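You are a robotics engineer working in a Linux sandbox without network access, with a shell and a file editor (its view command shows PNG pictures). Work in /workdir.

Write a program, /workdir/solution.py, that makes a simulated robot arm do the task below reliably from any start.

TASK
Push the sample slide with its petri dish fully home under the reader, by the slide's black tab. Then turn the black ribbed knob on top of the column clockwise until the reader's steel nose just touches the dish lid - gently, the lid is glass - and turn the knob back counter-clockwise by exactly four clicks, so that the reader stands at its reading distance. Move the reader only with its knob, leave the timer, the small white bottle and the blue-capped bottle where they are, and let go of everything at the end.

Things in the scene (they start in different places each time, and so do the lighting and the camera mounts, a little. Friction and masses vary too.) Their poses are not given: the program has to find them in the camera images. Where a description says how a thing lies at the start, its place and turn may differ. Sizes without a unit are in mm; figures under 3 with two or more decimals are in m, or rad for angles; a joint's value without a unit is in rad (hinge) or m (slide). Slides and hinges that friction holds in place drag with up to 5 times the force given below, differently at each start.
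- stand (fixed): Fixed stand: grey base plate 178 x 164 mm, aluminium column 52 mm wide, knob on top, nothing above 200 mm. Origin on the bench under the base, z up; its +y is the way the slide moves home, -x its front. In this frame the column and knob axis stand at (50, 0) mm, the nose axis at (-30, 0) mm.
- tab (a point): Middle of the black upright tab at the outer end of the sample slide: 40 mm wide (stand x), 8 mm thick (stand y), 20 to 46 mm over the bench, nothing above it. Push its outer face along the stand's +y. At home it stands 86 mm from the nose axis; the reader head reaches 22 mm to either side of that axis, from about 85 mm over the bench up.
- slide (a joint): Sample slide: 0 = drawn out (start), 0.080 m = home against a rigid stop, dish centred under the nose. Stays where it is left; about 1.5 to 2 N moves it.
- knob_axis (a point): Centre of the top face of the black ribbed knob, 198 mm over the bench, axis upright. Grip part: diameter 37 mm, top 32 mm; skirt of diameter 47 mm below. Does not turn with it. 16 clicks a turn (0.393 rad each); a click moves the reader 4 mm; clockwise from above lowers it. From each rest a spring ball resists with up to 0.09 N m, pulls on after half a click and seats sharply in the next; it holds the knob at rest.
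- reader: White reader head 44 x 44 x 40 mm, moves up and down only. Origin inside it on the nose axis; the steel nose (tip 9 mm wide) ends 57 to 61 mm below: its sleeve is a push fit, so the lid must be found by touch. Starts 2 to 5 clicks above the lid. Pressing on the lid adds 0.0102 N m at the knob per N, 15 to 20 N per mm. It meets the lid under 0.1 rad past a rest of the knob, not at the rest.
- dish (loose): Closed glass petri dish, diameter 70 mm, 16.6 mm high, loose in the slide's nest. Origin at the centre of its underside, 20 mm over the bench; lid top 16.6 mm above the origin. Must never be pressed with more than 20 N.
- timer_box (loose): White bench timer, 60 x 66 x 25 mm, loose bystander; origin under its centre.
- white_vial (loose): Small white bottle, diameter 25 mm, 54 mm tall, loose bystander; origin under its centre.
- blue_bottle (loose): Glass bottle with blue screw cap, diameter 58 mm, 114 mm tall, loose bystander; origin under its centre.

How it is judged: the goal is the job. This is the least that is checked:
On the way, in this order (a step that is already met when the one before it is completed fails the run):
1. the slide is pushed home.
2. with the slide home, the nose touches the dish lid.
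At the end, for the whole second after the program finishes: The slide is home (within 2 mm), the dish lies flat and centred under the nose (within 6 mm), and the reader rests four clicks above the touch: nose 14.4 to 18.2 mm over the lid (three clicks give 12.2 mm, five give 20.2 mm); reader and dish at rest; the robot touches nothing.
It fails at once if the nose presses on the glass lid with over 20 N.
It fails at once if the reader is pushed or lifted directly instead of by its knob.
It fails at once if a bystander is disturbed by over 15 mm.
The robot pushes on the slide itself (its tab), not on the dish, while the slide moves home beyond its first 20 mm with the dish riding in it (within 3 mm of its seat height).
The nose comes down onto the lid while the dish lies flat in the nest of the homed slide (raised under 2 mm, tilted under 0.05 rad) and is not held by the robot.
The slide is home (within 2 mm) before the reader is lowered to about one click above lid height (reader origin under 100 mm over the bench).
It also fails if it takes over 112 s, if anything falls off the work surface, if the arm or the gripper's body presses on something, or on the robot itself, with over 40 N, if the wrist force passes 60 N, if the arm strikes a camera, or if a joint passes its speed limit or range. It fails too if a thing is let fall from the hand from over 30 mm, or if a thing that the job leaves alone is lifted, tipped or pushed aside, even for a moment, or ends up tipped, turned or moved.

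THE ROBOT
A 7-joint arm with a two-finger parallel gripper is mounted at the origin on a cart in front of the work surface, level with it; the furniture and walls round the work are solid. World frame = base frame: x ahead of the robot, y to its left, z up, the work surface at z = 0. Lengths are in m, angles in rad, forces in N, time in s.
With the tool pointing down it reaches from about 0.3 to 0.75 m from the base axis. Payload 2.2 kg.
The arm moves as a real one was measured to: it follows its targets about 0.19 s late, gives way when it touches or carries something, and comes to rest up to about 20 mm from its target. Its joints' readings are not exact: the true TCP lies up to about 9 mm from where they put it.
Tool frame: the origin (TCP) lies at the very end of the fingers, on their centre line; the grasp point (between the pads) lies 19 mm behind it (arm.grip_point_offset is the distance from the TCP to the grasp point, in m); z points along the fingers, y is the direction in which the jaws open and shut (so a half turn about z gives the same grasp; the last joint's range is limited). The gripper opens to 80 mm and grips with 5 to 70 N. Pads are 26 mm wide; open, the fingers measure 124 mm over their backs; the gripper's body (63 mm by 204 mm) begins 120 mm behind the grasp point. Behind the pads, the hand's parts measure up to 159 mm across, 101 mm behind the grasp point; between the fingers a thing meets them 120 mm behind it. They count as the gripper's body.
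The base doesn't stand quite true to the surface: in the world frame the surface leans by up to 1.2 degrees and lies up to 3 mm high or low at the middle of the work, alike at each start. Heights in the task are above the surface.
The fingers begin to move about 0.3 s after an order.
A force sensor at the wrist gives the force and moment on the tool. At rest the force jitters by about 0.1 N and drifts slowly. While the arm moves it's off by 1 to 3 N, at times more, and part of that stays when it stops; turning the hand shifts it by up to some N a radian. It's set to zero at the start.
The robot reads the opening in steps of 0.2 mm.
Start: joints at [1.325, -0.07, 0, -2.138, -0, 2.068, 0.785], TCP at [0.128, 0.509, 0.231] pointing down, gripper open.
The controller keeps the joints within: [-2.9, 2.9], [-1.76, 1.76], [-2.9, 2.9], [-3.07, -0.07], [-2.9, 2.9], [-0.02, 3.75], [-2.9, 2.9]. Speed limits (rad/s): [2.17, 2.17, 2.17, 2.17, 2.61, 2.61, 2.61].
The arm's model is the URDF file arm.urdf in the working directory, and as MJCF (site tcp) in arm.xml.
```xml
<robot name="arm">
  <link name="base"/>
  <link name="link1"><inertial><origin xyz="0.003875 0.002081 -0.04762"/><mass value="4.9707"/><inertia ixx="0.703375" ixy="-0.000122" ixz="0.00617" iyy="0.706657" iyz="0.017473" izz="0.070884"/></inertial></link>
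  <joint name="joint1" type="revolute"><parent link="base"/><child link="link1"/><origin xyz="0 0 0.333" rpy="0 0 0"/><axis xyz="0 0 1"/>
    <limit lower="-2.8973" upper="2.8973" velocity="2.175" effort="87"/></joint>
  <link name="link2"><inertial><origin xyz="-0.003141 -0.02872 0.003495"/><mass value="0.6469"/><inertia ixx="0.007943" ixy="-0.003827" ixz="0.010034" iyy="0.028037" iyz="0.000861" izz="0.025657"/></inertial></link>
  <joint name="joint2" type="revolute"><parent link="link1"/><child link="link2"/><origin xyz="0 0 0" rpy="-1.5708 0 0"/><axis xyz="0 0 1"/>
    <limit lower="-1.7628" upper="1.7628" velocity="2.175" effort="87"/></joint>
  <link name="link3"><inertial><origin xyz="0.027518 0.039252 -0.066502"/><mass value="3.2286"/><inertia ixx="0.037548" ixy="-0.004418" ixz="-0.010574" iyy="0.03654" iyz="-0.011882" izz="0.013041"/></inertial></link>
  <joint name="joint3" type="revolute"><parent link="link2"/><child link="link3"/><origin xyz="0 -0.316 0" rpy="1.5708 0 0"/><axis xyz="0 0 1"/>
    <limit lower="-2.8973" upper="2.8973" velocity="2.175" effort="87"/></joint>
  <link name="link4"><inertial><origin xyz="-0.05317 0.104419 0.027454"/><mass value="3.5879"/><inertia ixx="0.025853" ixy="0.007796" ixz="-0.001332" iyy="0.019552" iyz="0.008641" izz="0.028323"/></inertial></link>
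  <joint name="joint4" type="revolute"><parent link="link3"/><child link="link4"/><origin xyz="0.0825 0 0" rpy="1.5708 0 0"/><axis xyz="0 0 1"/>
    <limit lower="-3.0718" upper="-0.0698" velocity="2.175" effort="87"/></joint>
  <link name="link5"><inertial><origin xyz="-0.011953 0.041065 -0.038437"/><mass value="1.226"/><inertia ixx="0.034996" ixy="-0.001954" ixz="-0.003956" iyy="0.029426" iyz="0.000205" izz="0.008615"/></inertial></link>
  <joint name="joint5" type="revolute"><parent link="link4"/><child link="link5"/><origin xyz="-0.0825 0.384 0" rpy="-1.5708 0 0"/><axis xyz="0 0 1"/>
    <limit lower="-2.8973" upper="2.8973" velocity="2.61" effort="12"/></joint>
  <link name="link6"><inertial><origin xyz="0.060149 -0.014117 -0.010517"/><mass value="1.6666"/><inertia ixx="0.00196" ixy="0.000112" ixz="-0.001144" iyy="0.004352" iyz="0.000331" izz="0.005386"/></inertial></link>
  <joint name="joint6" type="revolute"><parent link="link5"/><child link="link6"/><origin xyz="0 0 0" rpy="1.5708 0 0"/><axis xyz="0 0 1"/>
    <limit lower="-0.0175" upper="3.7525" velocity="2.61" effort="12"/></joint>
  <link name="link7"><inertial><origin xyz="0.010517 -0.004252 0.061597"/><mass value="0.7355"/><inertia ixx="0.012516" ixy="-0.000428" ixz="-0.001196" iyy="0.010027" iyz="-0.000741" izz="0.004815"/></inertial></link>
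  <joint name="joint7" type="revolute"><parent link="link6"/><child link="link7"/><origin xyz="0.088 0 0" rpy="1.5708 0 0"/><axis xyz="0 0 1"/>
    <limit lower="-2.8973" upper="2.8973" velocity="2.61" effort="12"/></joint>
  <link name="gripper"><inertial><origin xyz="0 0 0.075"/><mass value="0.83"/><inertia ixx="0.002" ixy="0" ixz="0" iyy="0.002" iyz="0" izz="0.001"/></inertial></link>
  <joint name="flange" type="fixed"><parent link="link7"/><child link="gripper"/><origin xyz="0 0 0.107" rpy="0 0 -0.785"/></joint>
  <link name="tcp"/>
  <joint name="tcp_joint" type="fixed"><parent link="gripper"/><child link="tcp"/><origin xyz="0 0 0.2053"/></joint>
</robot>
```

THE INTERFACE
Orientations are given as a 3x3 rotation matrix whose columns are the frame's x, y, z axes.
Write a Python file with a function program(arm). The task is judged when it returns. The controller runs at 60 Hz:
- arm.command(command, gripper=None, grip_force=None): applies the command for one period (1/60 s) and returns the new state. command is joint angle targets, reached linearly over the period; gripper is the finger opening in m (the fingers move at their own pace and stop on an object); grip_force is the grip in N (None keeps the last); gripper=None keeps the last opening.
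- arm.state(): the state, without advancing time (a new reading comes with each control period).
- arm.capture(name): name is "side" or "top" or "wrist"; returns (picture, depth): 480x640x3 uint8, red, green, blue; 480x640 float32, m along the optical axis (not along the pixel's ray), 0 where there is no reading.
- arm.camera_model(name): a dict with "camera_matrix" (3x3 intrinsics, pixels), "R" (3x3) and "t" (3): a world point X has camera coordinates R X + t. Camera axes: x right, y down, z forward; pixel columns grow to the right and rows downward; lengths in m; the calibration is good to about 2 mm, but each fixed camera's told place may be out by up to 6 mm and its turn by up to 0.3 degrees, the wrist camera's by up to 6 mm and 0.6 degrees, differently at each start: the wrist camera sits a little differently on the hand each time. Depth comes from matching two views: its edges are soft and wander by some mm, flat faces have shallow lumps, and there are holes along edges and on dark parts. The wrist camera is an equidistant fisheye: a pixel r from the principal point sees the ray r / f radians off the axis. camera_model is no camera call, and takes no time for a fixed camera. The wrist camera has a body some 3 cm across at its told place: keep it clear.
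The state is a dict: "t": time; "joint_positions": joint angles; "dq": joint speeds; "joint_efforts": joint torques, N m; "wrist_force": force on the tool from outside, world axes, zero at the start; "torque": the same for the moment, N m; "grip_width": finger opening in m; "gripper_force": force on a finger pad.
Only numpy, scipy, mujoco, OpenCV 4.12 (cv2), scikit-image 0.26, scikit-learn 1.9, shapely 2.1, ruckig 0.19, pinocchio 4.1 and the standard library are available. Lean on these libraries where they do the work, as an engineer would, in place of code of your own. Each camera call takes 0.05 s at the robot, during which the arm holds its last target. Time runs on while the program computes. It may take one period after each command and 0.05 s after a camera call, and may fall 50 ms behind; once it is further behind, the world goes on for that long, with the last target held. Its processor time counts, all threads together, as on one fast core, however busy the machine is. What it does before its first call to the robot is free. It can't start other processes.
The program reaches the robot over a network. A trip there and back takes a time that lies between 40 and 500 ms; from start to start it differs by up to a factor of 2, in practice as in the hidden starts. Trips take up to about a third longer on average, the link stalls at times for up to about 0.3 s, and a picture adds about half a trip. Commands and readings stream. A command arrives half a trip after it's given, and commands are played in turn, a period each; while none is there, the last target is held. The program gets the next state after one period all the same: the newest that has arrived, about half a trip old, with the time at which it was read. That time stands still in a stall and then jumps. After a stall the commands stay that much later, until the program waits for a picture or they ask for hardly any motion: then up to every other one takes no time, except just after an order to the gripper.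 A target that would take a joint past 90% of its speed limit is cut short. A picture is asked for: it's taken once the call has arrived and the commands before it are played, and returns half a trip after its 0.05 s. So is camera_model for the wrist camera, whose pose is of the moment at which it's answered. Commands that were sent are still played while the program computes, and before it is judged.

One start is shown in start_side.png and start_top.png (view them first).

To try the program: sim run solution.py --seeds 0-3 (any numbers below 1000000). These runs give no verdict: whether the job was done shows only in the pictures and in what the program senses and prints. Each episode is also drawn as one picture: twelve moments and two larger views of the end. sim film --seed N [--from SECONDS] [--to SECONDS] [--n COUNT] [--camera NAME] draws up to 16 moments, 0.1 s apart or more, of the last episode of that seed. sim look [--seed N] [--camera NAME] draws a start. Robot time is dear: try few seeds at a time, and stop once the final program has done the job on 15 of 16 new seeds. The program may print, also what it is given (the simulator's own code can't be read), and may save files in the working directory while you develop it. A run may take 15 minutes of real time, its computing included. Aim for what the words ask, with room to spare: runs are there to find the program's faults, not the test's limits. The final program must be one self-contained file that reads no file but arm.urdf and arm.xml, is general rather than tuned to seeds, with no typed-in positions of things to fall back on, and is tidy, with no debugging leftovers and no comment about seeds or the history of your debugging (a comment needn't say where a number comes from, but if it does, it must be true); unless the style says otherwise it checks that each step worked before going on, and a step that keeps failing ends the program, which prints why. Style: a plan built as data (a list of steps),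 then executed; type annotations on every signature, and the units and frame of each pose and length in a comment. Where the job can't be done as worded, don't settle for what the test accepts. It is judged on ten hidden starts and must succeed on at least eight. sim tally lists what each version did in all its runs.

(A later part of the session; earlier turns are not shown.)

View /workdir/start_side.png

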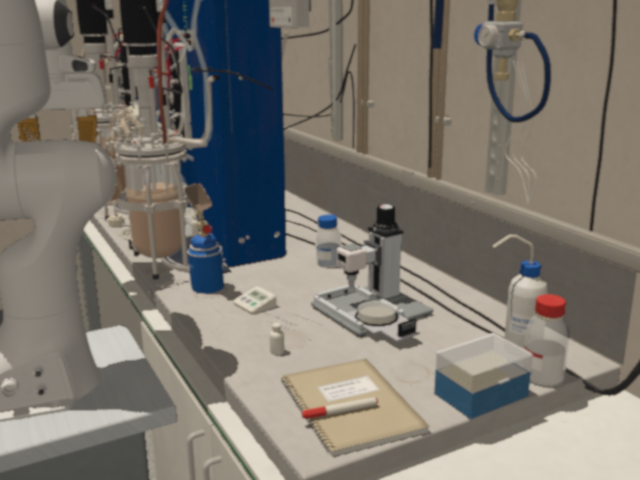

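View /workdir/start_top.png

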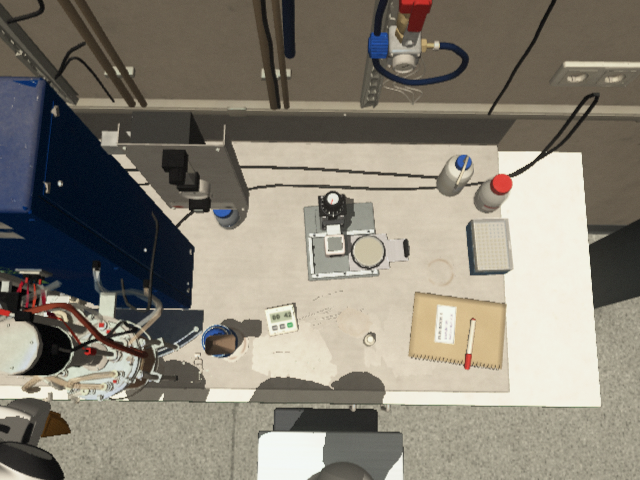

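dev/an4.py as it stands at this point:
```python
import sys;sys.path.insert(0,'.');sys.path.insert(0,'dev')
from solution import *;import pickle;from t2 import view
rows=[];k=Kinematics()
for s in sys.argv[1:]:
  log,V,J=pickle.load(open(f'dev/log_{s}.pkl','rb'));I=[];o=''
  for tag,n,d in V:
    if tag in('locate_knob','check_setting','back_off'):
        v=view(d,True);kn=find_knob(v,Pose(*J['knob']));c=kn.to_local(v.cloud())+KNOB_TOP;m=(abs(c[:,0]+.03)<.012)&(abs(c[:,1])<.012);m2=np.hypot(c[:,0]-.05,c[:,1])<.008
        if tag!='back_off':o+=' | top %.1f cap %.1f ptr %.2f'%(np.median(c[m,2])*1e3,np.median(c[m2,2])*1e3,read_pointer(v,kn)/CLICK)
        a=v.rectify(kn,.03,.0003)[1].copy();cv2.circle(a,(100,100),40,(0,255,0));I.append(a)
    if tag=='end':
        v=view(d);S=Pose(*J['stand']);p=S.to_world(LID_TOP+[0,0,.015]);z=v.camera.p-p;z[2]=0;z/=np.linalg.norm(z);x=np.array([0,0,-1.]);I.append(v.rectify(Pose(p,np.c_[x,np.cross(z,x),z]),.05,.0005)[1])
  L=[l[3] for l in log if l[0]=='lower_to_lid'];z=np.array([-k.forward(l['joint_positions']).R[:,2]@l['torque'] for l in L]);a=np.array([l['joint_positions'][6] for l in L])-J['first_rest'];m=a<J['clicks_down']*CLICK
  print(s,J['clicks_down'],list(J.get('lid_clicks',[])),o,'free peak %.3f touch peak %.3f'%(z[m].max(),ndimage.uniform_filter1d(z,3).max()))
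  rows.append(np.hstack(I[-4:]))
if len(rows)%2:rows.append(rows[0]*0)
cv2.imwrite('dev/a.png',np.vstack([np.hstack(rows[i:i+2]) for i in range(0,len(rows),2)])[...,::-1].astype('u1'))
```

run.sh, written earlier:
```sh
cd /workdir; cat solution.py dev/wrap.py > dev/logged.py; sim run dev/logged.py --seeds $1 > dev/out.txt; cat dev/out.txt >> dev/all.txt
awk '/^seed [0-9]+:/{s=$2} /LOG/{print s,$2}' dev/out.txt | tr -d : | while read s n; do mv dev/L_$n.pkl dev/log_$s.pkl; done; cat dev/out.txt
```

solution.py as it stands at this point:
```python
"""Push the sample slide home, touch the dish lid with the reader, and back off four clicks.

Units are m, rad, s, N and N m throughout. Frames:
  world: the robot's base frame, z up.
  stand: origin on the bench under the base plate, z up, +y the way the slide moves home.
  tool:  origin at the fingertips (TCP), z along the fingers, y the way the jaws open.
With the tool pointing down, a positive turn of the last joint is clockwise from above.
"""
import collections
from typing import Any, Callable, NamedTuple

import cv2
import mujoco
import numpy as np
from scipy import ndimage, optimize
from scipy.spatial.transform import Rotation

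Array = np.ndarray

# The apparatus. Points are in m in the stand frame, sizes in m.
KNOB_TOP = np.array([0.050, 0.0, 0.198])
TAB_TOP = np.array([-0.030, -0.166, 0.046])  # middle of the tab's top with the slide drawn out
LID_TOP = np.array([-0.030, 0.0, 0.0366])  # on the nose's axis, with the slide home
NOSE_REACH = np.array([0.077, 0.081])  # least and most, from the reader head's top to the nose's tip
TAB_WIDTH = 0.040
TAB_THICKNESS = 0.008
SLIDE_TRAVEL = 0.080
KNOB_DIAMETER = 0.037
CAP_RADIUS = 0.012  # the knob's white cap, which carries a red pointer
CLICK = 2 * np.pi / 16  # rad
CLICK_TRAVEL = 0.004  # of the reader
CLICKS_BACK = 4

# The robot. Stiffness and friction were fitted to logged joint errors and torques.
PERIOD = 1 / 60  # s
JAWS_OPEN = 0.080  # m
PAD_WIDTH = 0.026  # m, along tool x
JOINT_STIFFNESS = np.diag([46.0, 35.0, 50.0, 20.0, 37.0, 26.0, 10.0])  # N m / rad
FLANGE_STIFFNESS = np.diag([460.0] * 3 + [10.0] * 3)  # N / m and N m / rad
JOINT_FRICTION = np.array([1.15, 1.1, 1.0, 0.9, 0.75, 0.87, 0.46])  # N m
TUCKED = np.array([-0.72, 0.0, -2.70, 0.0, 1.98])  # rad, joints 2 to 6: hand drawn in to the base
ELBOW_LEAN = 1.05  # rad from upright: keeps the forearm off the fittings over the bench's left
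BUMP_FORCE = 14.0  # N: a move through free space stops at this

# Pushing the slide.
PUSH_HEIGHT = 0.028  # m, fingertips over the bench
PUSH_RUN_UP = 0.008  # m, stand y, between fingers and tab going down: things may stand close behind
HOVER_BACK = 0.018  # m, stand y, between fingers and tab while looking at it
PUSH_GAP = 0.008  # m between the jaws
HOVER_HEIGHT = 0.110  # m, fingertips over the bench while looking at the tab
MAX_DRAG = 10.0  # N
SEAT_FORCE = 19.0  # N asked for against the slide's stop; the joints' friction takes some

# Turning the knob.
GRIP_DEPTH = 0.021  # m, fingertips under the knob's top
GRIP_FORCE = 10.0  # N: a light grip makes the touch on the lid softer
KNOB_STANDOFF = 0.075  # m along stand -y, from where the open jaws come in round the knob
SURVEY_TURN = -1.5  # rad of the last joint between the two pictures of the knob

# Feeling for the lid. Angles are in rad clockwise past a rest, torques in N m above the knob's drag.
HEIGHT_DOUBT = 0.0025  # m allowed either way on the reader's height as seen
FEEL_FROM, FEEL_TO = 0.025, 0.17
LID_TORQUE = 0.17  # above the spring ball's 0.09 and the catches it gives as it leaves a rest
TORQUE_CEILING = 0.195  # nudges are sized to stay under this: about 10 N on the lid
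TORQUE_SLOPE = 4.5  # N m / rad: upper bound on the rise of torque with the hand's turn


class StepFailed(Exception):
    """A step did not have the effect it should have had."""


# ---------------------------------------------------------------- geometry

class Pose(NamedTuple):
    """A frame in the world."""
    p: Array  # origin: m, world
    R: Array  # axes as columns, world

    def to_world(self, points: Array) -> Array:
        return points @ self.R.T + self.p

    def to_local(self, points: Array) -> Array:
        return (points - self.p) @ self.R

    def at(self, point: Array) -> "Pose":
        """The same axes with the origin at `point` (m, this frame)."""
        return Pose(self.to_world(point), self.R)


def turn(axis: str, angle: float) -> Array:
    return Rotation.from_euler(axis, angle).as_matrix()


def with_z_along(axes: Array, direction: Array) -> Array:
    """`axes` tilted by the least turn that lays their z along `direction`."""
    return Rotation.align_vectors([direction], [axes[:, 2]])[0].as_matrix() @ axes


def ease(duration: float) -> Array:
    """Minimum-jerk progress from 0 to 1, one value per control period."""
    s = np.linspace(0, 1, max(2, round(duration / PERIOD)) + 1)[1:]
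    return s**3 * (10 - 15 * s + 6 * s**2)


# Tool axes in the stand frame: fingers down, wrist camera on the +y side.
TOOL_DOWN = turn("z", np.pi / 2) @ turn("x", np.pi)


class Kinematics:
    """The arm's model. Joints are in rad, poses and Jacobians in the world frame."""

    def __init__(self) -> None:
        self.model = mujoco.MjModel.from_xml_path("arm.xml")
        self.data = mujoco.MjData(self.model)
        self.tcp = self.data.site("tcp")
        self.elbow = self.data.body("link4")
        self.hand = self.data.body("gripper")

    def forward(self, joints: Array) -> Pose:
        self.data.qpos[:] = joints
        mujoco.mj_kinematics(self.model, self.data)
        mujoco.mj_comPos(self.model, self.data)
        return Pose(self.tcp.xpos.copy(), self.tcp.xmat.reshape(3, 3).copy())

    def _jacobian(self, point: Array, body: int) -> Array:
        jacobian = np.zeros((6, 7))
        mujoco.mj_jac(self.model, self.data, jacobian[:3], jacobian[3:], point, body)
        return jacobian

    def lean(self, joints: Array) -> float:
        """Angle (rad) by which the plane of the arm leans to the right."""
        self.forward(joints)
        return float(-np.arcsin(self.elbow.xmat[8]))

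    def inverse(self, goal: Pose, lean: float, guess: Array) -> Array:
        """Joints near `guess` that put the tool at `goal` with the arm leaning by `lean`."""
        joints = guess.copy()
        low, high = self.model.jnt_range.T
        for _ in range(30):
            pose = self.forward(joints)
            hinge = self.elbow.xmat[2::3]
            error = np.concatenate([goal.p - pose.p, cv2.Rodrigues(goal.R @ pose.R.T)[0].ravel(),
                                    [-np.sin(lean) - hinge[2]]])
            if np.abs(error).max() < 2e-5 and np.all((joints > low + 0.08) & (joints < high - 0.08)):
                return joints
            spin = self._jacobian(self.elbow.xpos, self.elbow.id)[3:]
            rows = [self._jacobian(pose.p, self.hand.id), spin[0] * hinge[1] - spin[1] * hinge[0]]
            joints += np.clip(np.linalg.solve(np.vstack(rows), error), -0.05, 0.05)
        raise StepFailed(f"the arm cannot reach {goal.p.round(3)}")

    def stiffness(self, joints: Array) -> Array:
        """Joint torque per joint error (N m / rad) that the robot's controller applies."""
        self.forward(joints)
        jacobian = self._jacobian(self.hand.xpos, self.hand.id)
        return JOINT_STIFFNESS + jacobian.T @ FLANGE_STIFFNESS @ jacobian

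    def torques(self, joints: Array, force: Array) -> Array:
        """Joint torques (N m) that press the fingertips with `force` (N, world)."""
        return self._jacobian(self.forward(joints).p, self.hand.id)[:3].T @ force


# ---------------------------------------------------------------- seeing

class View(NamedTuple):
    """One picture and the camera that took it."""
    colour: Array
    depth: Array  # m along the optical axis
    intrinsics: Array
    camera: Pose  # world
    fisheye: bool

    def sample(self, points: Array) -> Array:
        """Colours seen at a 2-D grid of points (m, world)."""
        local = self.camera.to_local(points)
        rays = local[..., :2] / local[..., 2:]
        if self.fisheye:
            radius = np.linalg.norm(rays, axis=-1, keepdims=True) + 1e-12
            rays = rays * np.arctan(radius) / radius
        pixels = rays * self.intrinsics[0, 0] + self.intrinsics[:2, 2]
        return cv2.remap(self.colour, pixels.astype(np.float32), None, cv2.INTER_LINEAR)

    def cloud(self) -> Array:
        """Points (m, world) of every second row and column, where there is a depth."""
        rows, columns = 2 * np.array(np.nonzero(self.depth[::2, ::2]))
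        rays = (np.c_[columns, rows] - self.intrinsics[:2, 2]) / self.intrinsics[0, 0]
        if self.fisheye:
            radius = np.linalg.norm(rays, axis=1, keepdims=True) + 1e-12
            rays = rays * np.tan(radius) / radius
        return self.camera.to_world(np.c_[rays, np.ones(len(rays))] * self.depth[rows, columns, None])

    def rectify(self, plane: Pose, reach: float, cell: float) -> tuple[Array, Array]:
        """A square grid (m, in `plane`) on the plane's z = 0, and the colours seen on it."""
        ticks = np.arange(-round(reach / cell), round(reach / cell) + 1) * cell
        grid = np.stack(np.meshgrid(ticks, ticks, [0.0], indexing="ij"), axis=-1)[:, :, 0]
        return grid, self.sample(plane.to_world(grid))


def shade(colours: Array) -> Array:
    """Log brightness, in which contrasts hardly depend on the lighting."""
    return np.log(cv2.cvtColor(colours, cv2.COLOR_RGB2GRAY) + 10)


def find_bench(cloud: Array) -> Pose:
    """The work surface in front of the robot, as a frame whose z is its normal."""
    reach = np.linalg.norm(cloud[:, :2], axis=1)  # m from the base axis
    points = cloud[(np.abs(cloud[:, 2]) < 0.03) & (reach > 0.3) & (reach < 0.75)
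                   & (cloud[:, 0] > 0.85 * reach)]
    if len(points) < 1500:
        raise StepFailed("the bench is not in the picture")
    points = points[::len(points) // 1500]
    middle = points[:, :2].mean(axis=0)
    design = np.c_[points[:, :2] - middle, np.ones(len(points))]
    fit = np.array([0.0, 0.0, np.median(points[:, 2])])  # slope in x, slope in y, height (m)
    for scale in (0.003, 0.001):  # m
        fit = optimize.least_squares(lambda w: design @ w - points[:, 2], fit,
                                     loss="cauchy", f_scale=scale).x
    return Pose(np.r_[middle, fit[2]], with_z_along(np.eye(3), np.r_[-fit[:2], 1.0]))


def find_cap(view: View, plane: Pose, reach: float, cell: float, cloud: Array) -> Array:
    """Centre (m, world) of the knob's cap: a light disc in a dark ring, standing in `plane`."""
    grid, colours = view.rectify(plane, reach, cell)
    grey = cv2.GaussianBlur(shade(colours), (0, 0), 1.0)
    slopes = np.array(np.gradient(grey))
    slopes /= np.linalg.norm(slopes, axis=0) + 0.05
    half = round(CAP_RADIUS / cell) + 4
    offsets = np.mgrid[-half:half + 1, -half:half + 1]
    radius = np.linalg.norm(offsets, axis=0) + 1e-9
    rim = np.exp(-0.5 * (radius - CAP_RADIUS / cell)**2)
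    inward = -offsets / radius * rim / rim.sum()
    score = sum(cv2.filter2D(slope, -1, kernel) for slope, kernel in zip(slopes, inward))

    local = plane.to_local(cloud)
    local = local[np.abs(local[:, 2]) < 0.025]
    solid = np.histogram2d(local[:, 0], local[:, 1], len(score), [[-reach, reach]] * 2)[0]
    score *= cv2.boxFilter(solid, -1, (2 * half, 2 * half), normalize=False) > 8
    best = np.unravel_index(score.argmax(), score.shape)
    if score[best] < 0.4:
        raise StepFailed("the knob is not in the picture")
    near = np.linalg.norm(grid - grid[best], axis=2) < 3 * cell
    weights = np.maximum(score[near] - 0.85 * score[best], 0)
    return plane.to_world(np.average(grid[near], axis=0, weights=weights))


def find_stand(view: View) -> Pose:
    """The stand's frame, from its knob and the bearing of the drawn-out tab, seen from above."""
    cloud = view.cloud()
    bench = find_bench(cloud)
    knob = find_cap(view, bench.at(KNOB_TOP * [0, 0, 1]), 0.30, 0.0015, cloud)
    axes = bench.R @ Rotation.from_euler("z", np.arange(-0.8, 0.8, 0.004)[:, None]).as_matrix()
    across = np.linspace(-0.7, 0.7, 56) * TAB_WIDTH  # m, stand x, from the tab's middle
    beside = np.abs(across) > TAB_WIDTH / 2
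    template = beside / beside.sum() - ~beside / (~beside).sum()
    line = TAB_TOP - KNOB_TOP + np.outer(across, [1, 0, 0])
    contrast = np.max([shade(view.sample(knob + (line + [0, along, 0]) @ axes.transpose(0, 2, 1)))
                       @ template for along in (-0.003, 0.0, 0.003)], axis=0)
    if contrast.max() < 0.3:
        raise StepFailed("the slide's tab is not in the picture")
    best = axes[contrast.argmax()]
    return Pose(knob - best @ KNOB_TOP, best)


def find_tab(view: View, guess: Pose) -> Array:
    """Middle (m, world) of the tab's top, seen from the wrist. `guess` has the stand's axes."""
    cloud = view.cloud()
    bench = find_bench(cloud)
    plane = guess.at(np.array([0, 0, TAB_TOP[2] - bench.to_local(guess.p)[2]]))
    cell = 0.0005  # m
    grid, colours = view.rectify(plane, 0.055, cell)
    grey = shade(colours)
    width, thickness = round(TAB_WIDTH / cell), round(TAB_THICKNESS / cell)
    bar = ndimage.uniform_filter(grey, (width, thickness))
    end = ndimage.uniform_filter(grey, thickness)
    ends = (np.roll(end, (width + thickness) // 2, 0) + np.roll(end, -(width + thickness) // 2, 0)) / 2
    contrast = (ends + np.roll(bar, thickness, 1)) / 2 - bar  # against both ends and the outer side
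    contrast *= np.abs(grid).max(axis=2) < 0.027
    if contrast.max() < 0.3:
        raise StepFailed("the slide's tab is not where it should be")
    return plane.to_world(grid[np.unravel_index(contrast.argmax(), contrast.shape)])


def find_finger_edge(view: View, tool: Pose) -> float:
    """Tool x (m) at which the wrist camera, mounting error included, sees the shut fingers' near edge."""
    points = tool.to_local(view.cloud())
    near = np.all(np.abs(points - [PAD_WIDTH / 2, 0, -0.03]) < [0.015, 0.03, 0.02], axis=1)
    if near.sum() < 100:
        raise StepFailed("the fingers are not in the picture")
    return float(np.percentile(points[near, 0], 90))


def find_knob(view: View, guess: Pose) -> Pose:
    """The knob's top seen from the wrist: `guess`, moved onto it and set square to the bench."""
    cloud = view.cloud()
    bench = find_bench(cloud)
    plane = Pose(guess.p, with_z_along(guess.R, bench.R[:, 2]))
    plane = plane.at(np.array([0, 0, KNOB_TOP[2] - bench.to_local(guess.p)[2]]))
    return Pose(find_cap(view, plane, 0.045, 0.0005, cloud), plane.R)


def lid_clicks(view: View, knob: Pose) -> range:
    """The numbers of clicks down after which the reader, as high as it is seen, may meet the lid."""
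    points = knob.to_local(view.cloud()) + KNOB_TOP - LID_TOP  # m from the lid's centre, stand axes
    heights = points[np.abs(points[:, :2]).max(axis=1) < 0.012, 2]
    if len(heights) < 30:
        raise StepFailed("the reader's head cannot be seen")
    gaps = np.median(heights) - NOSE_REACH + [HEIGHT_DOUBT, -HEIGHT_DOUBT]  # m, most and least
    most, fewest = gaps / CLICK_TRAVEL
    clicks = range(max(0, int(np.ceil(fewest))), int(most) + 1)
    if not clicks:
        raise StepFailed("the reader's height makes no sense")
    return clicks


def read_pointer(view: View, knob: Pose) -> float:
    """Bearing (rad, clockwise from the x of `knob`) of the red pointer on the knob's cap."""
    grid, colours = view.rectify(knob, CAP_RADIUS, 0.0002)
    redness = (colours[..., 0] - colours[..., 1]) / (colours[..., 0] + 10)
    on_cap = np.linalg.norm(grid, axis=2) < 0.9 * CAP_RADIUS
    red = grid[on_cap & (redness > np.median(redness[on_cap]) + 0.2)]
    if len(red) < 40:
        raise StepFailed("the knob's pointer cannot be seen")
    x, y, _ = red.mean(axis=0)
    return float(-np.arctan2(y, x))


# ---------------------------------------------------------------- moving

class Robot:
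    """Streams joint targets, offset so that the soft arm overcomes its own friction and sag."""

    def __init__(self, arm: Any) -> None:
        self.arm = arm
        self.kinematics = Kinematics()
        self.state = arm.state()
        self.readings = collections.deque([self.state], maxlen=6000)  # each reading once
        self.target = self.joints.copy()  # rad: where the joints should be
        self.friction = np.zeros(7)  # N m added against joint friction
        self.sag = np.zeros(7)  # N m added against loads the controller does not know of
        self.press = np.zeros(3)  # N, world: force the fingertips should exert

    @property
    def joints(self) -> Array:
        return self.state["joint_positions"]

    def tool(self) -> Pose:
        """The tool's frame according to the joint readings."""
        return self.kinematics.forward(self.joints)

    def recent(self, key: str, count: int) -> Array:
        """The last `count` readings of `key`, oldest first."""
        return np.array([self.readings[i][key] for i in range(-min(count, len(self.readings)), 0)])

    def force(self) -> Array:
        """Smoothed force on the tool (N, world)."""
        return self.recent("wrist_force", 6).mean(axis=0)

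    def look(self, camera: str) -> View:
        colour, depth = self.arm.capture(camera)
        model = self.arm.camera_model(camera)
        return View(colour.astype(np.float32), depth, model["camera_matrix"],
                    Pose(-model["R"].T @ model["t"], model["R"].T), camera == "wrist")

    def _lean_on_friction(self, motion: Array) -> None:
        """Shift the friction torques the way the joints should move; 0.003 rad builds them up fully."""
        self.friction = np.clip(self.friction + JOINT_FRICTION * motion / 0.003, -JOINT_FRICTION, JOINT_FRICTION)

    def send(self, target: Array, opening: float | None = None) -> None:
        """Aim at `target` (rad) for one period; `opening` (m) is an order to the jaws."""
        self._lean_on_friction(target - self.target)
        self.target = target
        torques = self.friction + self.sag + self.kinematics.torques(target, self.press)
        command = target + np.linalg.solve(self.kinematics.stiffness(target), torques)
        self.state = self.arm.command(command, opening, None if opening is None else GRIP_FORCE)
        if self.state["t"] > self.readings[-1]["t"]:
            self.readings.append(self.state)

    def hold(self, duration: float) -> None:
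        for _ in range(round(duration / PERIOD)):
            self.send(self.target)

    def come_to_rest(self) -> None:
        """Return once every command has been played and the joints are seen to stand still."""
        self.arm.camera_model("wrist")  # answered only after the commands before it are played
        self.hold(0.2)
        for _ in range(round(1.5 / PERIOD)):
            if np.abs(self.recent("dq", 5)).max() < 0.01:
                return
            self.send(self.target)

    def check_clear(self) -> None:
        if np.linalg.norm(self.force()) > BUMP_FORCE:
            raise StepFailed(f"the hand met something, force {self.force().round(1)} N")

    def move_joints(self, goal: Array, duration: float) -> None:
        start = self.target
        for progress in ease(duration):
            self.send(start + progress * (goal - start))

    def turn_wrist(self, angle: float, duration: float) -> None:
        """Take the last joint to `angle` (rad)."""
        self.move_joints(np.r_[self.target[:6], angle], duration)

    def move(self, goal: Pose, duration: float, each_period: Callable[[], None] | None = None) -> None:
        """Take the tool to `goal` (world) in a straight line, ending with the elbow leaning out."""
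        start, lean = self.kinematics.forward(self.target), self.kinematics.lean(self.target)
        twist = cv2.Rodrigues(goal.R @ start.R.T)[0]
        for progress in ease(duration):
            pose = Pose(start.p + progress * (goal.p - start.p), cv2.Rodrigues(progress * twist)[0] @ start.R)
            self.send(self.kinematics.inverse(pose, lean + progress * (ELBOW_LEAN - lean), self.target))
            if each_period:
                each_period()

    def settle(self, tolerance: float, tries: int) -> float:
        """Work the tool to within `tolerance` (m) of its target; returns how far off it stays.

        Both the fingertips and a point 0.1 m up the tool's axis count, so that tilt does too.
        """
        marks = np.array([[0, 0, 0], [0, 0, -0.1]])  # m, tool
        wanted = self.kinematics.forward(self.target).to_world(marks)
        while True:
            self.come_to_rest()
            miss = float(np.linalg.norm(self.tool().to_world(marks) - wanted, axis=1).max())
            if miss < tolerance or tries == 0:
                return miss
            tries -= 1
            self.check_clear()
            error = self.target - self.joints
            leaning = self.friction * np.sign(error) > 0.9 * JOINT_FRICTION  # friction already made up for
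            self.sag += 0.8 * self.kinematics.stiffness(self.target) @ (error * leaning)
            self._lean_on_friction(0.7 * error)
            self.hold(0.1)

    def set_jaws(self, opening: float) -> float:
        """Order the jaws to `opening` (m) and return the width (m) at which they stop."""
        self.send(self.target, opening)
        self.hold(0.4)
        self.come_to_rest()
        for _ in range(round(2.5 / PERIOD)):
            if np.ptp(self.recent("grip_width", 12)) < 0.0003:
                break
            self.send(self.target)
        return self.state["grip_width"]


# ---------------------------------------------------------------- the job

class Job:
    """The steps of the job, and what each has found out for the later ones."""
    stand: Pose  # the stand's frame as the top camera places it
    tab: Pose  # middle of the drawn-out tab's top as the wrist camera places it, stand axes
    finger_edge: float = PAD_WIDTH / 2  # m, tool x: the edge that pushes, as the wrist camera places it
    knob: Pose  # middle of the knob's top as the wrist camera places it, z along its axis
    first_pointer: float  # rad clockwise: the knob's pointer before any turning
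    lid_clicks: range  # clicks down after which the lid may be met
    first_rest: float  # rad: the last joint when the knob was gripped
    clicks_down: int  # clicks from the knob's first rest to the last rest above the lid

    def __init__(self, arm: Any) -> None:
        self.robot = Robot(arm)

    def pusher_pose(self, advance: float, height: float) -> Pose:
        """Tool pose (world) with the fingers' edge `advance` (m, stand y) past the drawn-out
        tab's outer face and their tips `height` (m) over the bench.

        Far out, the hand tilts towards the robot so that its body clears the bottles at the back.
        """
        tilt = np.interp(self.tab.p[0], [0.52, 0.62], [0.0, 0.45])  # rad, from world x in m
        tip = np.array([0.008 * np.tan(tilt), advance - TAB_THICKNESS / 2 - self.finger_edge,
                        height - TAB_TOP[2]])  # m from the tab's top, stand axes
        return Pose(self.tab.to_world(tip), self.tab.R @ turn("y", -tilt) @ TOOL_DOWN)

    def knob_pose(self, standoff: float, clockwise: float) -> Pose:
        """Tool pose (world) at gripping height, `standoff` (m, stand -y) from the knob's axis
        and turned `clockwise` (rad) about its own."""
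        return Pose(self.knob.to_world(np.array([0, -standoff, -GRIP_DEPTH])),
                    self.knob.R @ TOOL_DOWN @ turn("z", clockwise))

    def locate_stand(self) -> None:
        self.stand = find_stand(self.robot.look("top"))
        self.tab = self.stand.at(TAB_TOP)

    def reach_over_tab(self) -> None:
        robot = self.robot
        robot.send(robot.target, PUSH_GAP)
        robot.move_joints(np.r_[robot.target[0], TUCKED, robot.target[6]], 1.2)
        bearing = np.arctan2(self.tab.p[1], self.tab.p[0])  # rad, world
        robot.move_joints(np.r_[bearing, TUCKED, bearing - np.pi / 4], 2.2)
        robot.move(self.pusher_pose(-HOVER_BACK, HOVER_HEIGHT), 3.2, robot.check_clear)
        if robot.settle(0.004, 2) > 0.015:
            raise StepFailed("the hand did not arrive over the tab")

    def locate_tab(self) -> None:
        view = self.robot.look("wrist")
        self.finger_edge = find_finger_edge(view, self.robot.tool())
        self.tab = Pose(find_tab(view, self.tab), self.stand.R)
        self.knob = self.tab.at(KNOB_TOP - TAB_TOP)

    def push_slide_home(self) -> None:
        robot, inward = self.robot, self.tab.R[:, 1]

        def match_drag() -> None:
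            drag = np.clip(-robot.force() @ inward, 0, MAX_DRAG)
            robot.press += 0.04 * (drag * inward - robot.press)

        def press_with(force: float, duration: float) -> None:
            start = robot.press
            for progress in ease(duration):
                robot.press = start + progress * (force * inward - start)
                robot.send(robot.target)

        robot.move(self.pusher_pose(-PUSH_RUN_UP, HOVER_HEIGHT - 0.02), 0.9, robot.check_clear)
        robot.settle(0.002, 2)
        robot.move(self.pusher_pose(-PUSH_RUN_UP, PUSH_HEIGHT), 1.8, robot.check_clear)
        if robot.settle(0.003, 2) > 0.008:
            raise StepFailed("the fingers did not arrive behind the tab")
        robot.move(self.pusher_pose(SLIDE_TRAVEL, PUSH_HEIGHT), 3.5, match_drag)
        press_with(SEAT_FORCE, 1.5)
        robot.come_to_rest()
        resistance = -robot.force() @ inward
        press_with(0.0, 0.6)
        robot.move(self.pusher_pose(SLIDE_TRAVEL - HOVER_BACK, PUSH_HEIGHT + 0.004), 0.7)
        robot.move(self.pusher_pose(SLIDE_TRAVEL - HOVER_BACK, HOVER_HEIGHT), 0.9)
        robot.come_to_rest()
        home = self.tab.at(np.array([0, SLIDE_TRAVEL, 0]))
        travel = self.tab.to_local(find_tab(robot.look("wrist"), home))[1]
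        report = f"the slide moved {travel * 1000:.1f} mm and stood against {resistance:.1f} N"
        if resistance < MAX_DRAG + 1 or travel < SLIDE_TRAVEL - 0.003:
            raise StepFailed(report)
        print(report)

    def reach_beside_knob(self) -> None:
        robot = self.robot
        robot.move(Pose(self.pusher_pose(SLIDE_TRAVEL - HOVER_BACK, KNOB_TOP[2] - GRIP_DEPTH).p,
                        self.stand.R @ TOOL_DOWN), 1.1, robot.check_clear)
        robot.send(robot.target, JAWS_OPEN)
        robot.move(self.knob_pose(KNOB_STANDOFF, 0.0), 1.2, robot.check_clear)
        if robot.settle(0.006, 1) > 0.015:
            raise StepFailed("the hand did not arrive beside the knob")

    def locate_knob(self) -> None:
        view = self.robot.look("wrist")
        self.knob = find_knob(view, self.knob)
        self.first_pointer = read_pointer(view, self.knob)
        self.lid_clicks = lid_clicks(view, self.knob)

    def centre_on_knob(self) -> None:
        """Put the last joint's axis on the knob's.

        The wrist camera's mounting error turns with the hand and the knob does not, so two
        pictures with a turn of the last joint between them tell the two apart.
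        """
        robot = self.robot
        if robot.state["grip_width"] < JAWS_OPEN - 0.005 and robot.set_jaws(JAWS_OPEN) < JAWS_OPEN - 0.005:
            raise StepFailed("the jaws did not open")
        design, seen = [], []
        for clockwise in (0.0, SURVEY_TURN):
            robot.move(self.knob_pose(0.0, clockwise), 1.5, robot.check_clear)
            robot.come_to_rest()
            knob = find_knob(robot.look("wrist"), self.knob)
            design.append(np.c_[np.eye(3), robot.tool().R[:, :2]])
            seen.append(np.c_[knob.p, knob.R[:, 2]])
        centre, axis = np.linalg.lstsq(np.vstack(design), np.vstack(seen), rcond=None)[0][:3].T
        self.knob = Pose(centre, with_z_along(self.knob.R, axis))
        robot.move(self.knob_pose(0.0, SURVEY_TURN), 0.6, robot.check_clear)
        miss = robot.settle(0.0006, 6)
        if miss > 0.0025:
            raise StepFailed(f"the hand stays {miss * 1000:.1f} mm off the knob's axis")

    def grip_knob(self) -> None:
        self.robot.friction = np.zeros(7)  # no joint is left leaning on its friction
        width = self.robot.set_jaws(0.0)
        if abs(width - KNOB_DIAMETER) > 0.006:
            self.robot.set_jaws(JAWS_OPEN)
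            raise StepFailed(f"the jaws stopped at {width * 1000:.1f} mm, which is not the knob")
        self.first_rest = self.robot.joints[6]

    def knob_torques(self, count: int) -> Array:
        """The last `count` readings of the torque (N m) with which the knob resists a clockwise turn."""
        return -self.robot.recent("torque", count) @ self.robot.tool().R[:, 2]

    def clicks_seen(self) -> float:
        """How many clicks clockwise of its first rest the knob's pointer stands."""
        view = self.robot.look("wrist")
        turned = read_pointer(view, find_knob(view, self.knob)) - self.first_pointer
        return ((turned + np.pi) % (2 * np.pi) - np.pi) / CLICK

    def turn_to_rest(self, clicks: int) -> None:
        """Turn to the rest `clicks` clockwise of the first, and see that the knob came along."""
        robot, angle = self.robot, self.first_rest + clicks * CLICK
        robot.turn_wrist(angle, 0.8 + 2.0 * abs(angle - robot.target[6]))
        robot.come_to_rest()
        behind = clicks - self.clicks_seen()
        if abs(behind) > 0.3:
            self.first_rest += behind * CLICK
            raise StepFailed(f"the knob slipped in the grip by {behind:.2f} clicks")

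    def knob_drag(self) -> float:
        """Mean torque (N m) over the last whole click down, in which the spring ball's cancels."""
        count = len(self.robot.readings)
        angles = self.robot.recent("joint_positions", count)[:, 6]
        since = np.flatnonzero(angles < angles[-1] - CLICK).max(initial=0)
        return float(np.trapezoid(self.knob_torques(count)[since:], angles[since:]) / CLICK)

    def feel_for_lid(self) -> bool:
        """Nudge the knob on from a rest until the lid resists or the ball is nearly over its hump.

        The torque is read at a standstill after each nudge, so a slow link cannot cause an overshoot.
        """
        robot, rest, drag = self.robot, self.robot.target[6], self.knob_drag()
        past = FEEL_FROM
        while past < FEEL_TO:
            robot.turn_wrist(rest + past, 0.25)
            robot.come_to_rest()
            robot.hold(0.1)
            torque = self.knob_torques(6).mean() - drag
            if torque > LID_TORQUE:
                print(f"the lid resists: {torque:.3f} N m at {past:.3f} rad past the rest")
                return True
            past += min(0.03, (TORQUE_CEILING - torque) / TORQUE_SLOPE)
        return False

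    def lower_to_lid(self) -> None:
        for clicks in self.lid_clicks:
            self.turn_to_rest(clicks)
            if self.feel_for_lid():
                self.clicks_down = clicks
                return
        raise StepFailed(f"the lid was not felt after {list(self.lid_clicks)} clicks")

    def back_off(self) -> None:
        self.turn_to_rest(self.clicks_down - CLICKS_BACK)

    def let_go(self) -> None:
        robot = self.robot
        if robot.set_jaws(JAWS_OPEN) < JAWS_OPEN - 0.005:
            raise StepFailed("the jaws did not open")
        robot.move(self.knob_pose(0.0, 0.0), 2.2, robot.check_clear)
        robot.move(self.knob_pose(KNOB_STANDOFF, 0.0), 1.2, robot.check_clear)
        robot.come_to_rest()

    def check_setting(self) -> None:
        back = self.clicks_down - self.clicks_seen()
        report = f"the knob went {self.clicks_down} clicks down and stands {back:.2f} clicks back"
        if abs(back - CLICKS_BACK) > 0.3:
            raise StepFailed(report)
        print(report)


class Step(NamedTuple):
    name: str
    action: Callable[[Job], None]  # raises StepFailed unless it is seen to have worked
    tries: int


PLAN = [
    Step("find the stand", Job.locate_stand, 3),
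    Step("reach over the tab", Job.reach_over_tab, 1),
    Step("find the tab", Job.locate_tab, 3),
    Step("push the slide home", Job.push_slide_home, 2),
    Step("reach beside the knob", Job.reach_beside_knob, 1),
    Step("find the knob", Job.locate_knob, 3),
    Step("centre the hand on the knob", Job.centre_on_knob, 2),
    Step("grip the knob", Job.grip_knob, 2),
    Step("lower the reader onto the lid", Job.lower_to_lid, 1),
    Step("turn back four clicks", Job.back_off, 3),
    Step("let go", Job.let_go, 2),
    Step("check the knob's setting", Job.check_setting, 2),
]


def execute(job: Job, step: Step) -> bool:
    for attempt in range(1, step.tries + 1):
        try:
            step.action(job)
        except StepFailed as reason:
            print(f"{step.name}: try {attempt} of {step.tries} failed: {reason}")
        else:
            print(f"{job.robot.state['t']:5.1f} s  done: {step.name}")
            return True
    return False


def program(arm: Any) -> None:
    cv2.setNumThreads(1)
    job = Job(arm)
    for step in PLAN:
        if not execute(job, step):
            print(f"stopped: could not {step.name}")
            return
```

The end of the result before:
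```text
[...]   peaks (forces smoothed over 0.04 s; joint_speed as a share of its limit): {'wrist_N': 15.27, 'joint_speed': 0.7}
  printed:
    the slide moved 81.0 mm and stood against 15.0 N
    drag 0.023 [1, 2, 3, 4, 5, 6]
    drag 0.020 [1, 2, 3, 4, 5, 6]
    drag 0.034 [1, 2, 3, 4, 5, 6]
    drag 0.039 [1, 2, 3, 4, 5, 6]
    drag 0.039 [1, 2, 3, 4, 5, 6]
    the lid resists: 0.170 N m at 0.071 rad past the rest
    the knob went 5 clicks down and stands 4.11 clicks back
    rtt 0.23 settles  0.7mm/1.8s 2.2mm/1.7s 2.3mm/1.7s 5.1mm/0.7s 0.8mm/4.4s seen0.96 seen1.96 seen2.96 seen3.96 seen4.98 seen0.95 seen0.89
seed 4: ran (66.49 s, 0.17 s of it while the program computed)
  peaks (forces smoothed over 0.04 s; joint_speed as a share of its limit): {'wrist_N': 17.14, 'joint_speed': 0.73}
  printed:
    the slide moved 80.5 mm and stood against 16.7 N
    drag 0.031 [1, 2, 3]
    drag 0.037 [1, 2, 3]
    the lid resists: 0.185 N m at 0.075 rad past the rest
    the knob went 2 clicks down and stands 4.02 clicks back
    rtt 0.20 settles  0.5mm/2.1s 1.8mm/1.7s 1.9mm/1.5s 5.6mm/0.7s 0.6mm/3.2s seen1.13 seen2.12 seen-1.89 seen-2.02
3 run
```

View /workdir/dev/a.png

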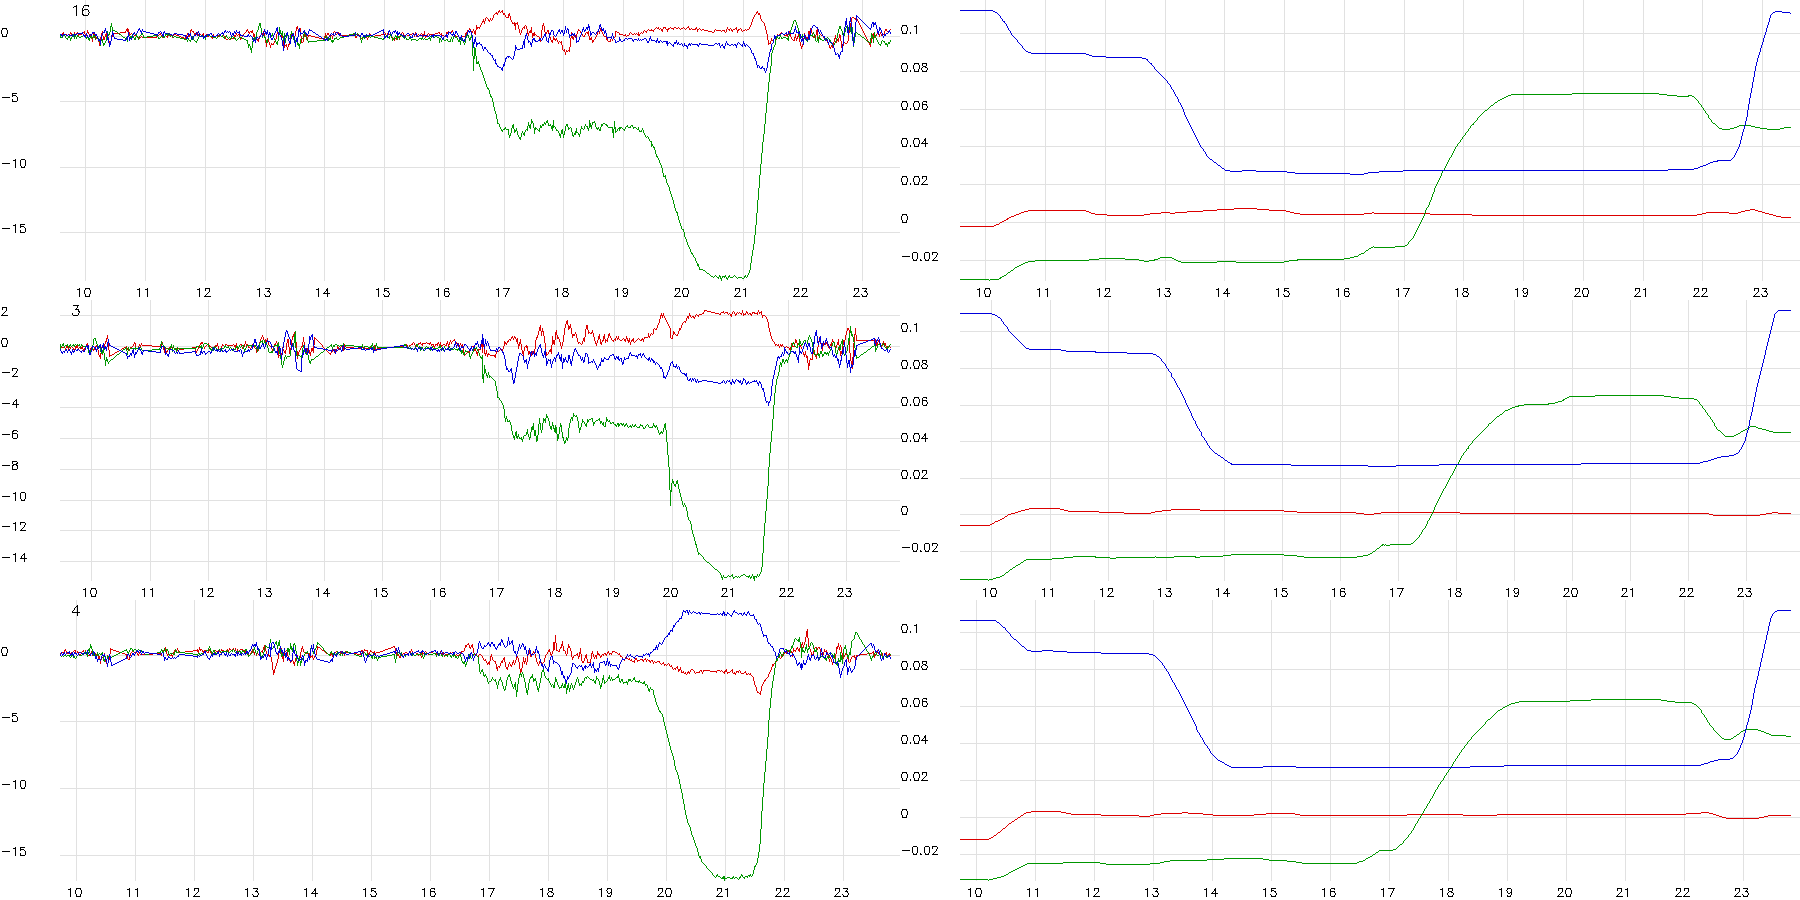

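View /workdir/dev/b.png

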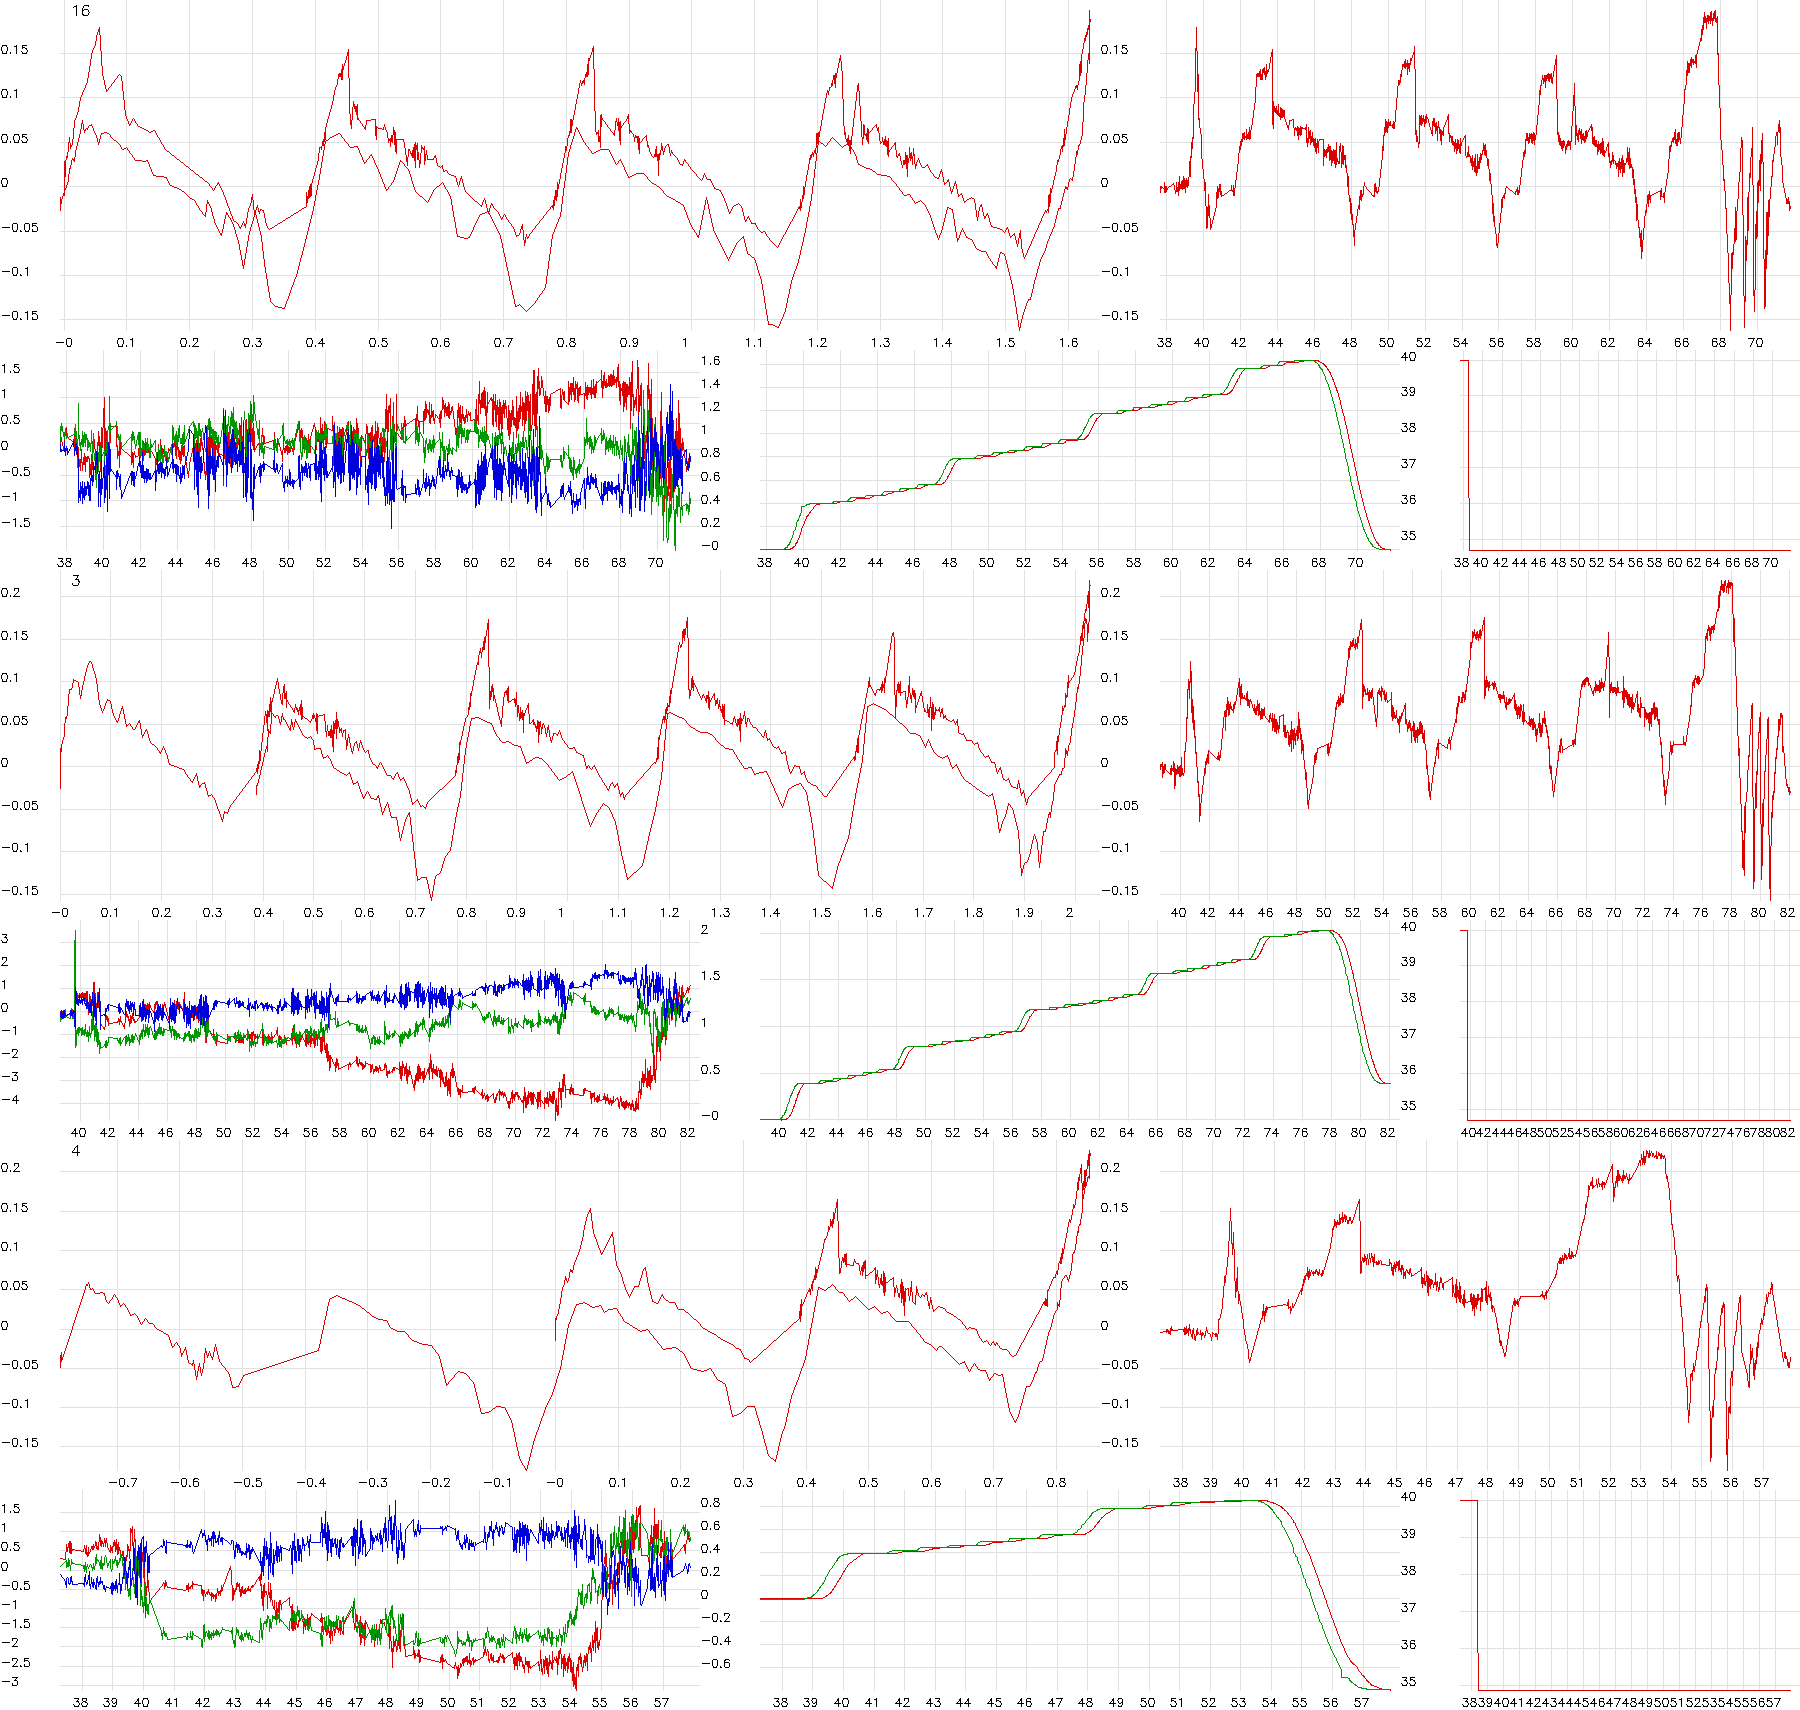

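```bash
cd /workdir; diff solution.py dev/keep.py && python3 - <<'E'
s=open('solution.py').read()
def rep(a,b,n=1):
    global s
    assert s.count(a)==n,(a,s.count(a))
    s=s.replace(a,b)
rep("LID_TORQUE = 0.17  # above the spring ball's 0.09 and the catches it gives as it leaves a rest","LID_TORQUE = 0.185  # above the spring ball's 0.09, and the 0.15 with which it can catch on leaving a rest")
rep("TORQUE_CEILING = 0.195  # nudges are sized to stay under this: about 10 N on the lid","TORQUE_CEILING = 0.215  # nudges are sized to stay under this: about 12 N on the lid")
rep("TORQUE_SLOPE = 4.5  # N m / rad: upper bound on the rise of torque with the hand's turn","TORQUE_SLOPE = 4.5  # N m / rad: steepest rise of torque with the hand's turn allowed for, at GRIP_FORCE")
rep("import collections\n","")
rep("collections.deque([self.state], maxlen=6000)  # each reading once","[self.state]  # oldest first, without the repeats that a stalled link gives")
rep("np.array([self.readings[i][key] for i in range(-min(count, len(self.readings)), 0)])","np.array([reading[key] for reading in self.readings[-count:]])")
rep('''        for _ in range(round(duration / PERIOD)):
            self.send(self.target)
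''','''        """Keep the target until `duration` (s) worth of new readings has come in."""
        wanted = len(self.readings) + round(duration / PERIOD)
        while len(self.readings) < wanted:
            self.send(self.target)
''')
rep("CLICKS_BACK = 4","FEWEST_CLICKS_DOWN = 2\nCLICKS_BACK = 4")
rep("range(max(0, int","range(max(FEWEST_CLICKS_DOWN, int")
rep("abs(behind) > 0.3","abs(behind) > 0.4")
rep("travel < SLIDE_TRAVEL - 0.003","travel < SLIDE_TRAVEL - 0.002")
rep('''            print(f"stopped: could not {step.name}")
''','''            print(f"stopped: could not {step.name}")
            if job.robot.state["gripper_force"] > GRIP_FORCE / 2:
                job.robot.set_jaws(JAWS_OPEN)
''')
open('solution.py','w').write(s)
E
bash dev/run.sh 100-103 | grep -v -e done -e LOG -e drawn -e printed; python3 dev/an4.py 100 101 102 103
```

```text
seed 100: ran (61.09 s, 0.15 s of it while the program computed)
  peaks (forces smoothed over 0.04 s; joint_speed as a share of its limit): {'wrist_N': 17.12, 'joint_speed': 0.68}
    the slide moved 81.0 mm and stood against 16.9 N
    drag 0.048 [3, 4]
    the lid resists: 0.190 N m at 0.074 rad past the rest
    the knob went 3 clicks down and stands 4.00 clicks back
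    rtt 0.24 settles  0.4mm/2.0s 2.3mm/1.8s 1.5mm/1.6s 5.8mm/0.8s 1.4mm/4.7s seen3.11 seen-0.95 seen-1.00
seed 101: ran (59.3 s, 0.17 s of it while the program computed)
  peaks (forces smoothed over 0.04 s; joint_speed as a share of its limit): {'wrist_N': 16.17, 'joint_speed': 0.69}
    the slide moved 80.5 mm and stood against 15.9 N
    drag 0.022 [5, 6]
    the lid resists: 0.195 N m at 0.076 rad past the rest
    the knob went 5 clicks down and stands 4.00 clicks back
    rtt 0.17 settles  0.4mm/1.8s 2.8mm/1.7s 1.0mm/1.7s 5.4mm/0.7s 0.8mm/3.7s seen5.03 seen1.02 seen1.00
seed 102: ran (60.91 s, 0.19 s of it while the program computed)
  peaks (forces smoothed over 0.04 s; joint_speed as a share of its limit): {'wrist_N': 17.48, 'joint_speed': 0.69}
    the slide moved 81.0 mm and stood against 17.2 N
    drag 0.012 [3, 4]
    the lid resists: 0.195 N m at 0.080 rad past the rest
    the knob went 3 clicks down and stands 3.99 clicks back
    rtt 0.22 settles  0.4mm/2.1s 1.4mm/2.1s 2.7mm/1.7s 5.5mm/0.8s 0.8mm/4.3s seen3.17 seen-0.95 seen-0.99
seed 103: ran (60.93 s, 0.17 s of it while the program computed)
  peaks (forces smoothed over 0.04 s; joint_speed as a share of its limit): {'wrist_N': 18.2, 'joint_speed': 0.69}
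    the slide moved 80.0 mm and stood against 17.9 N
    drag 0.052 [5, 6]
    the lid resists: 0.195 N m at 0.080 rad past the rest
    the knob went 5 clicks down and stands 3.99 clicks back
    rtt 0.17 settles  0.3mm/2.0s 1.2mm/1.5s 3.1mm/1.6s 2.4mm/1.3s 1.3mm/3.9s seen5.04 seen1.02 seen1.01
4 run
100 3 [3, 4]  | top 129.6 cap 199.3 ptr -6.05 | top 133.6 cap 199.3 ptr -7.06 free peak 0.189 touch peak 0.242
101 5 [5, 6]  | top 137.3 cap 198.7 ptr 7.91 | top 133.3 cap 198.6 ptr -7.07 free peak 0.204 touch peak 0.224
102 3 [3, 4]  | top 129.2 cap 198.8 ptr -6.07 | top 133.2 cap 198.7 ptr -7.07 free peak 0.150 touch peak 0.210
103 5 [5, 6]  | top 136.9 cap 198.1 ptr 7.95 | top 133.0 cap 198.2 ptr -7.04 free peak 0.206 touch peak 0.249
```

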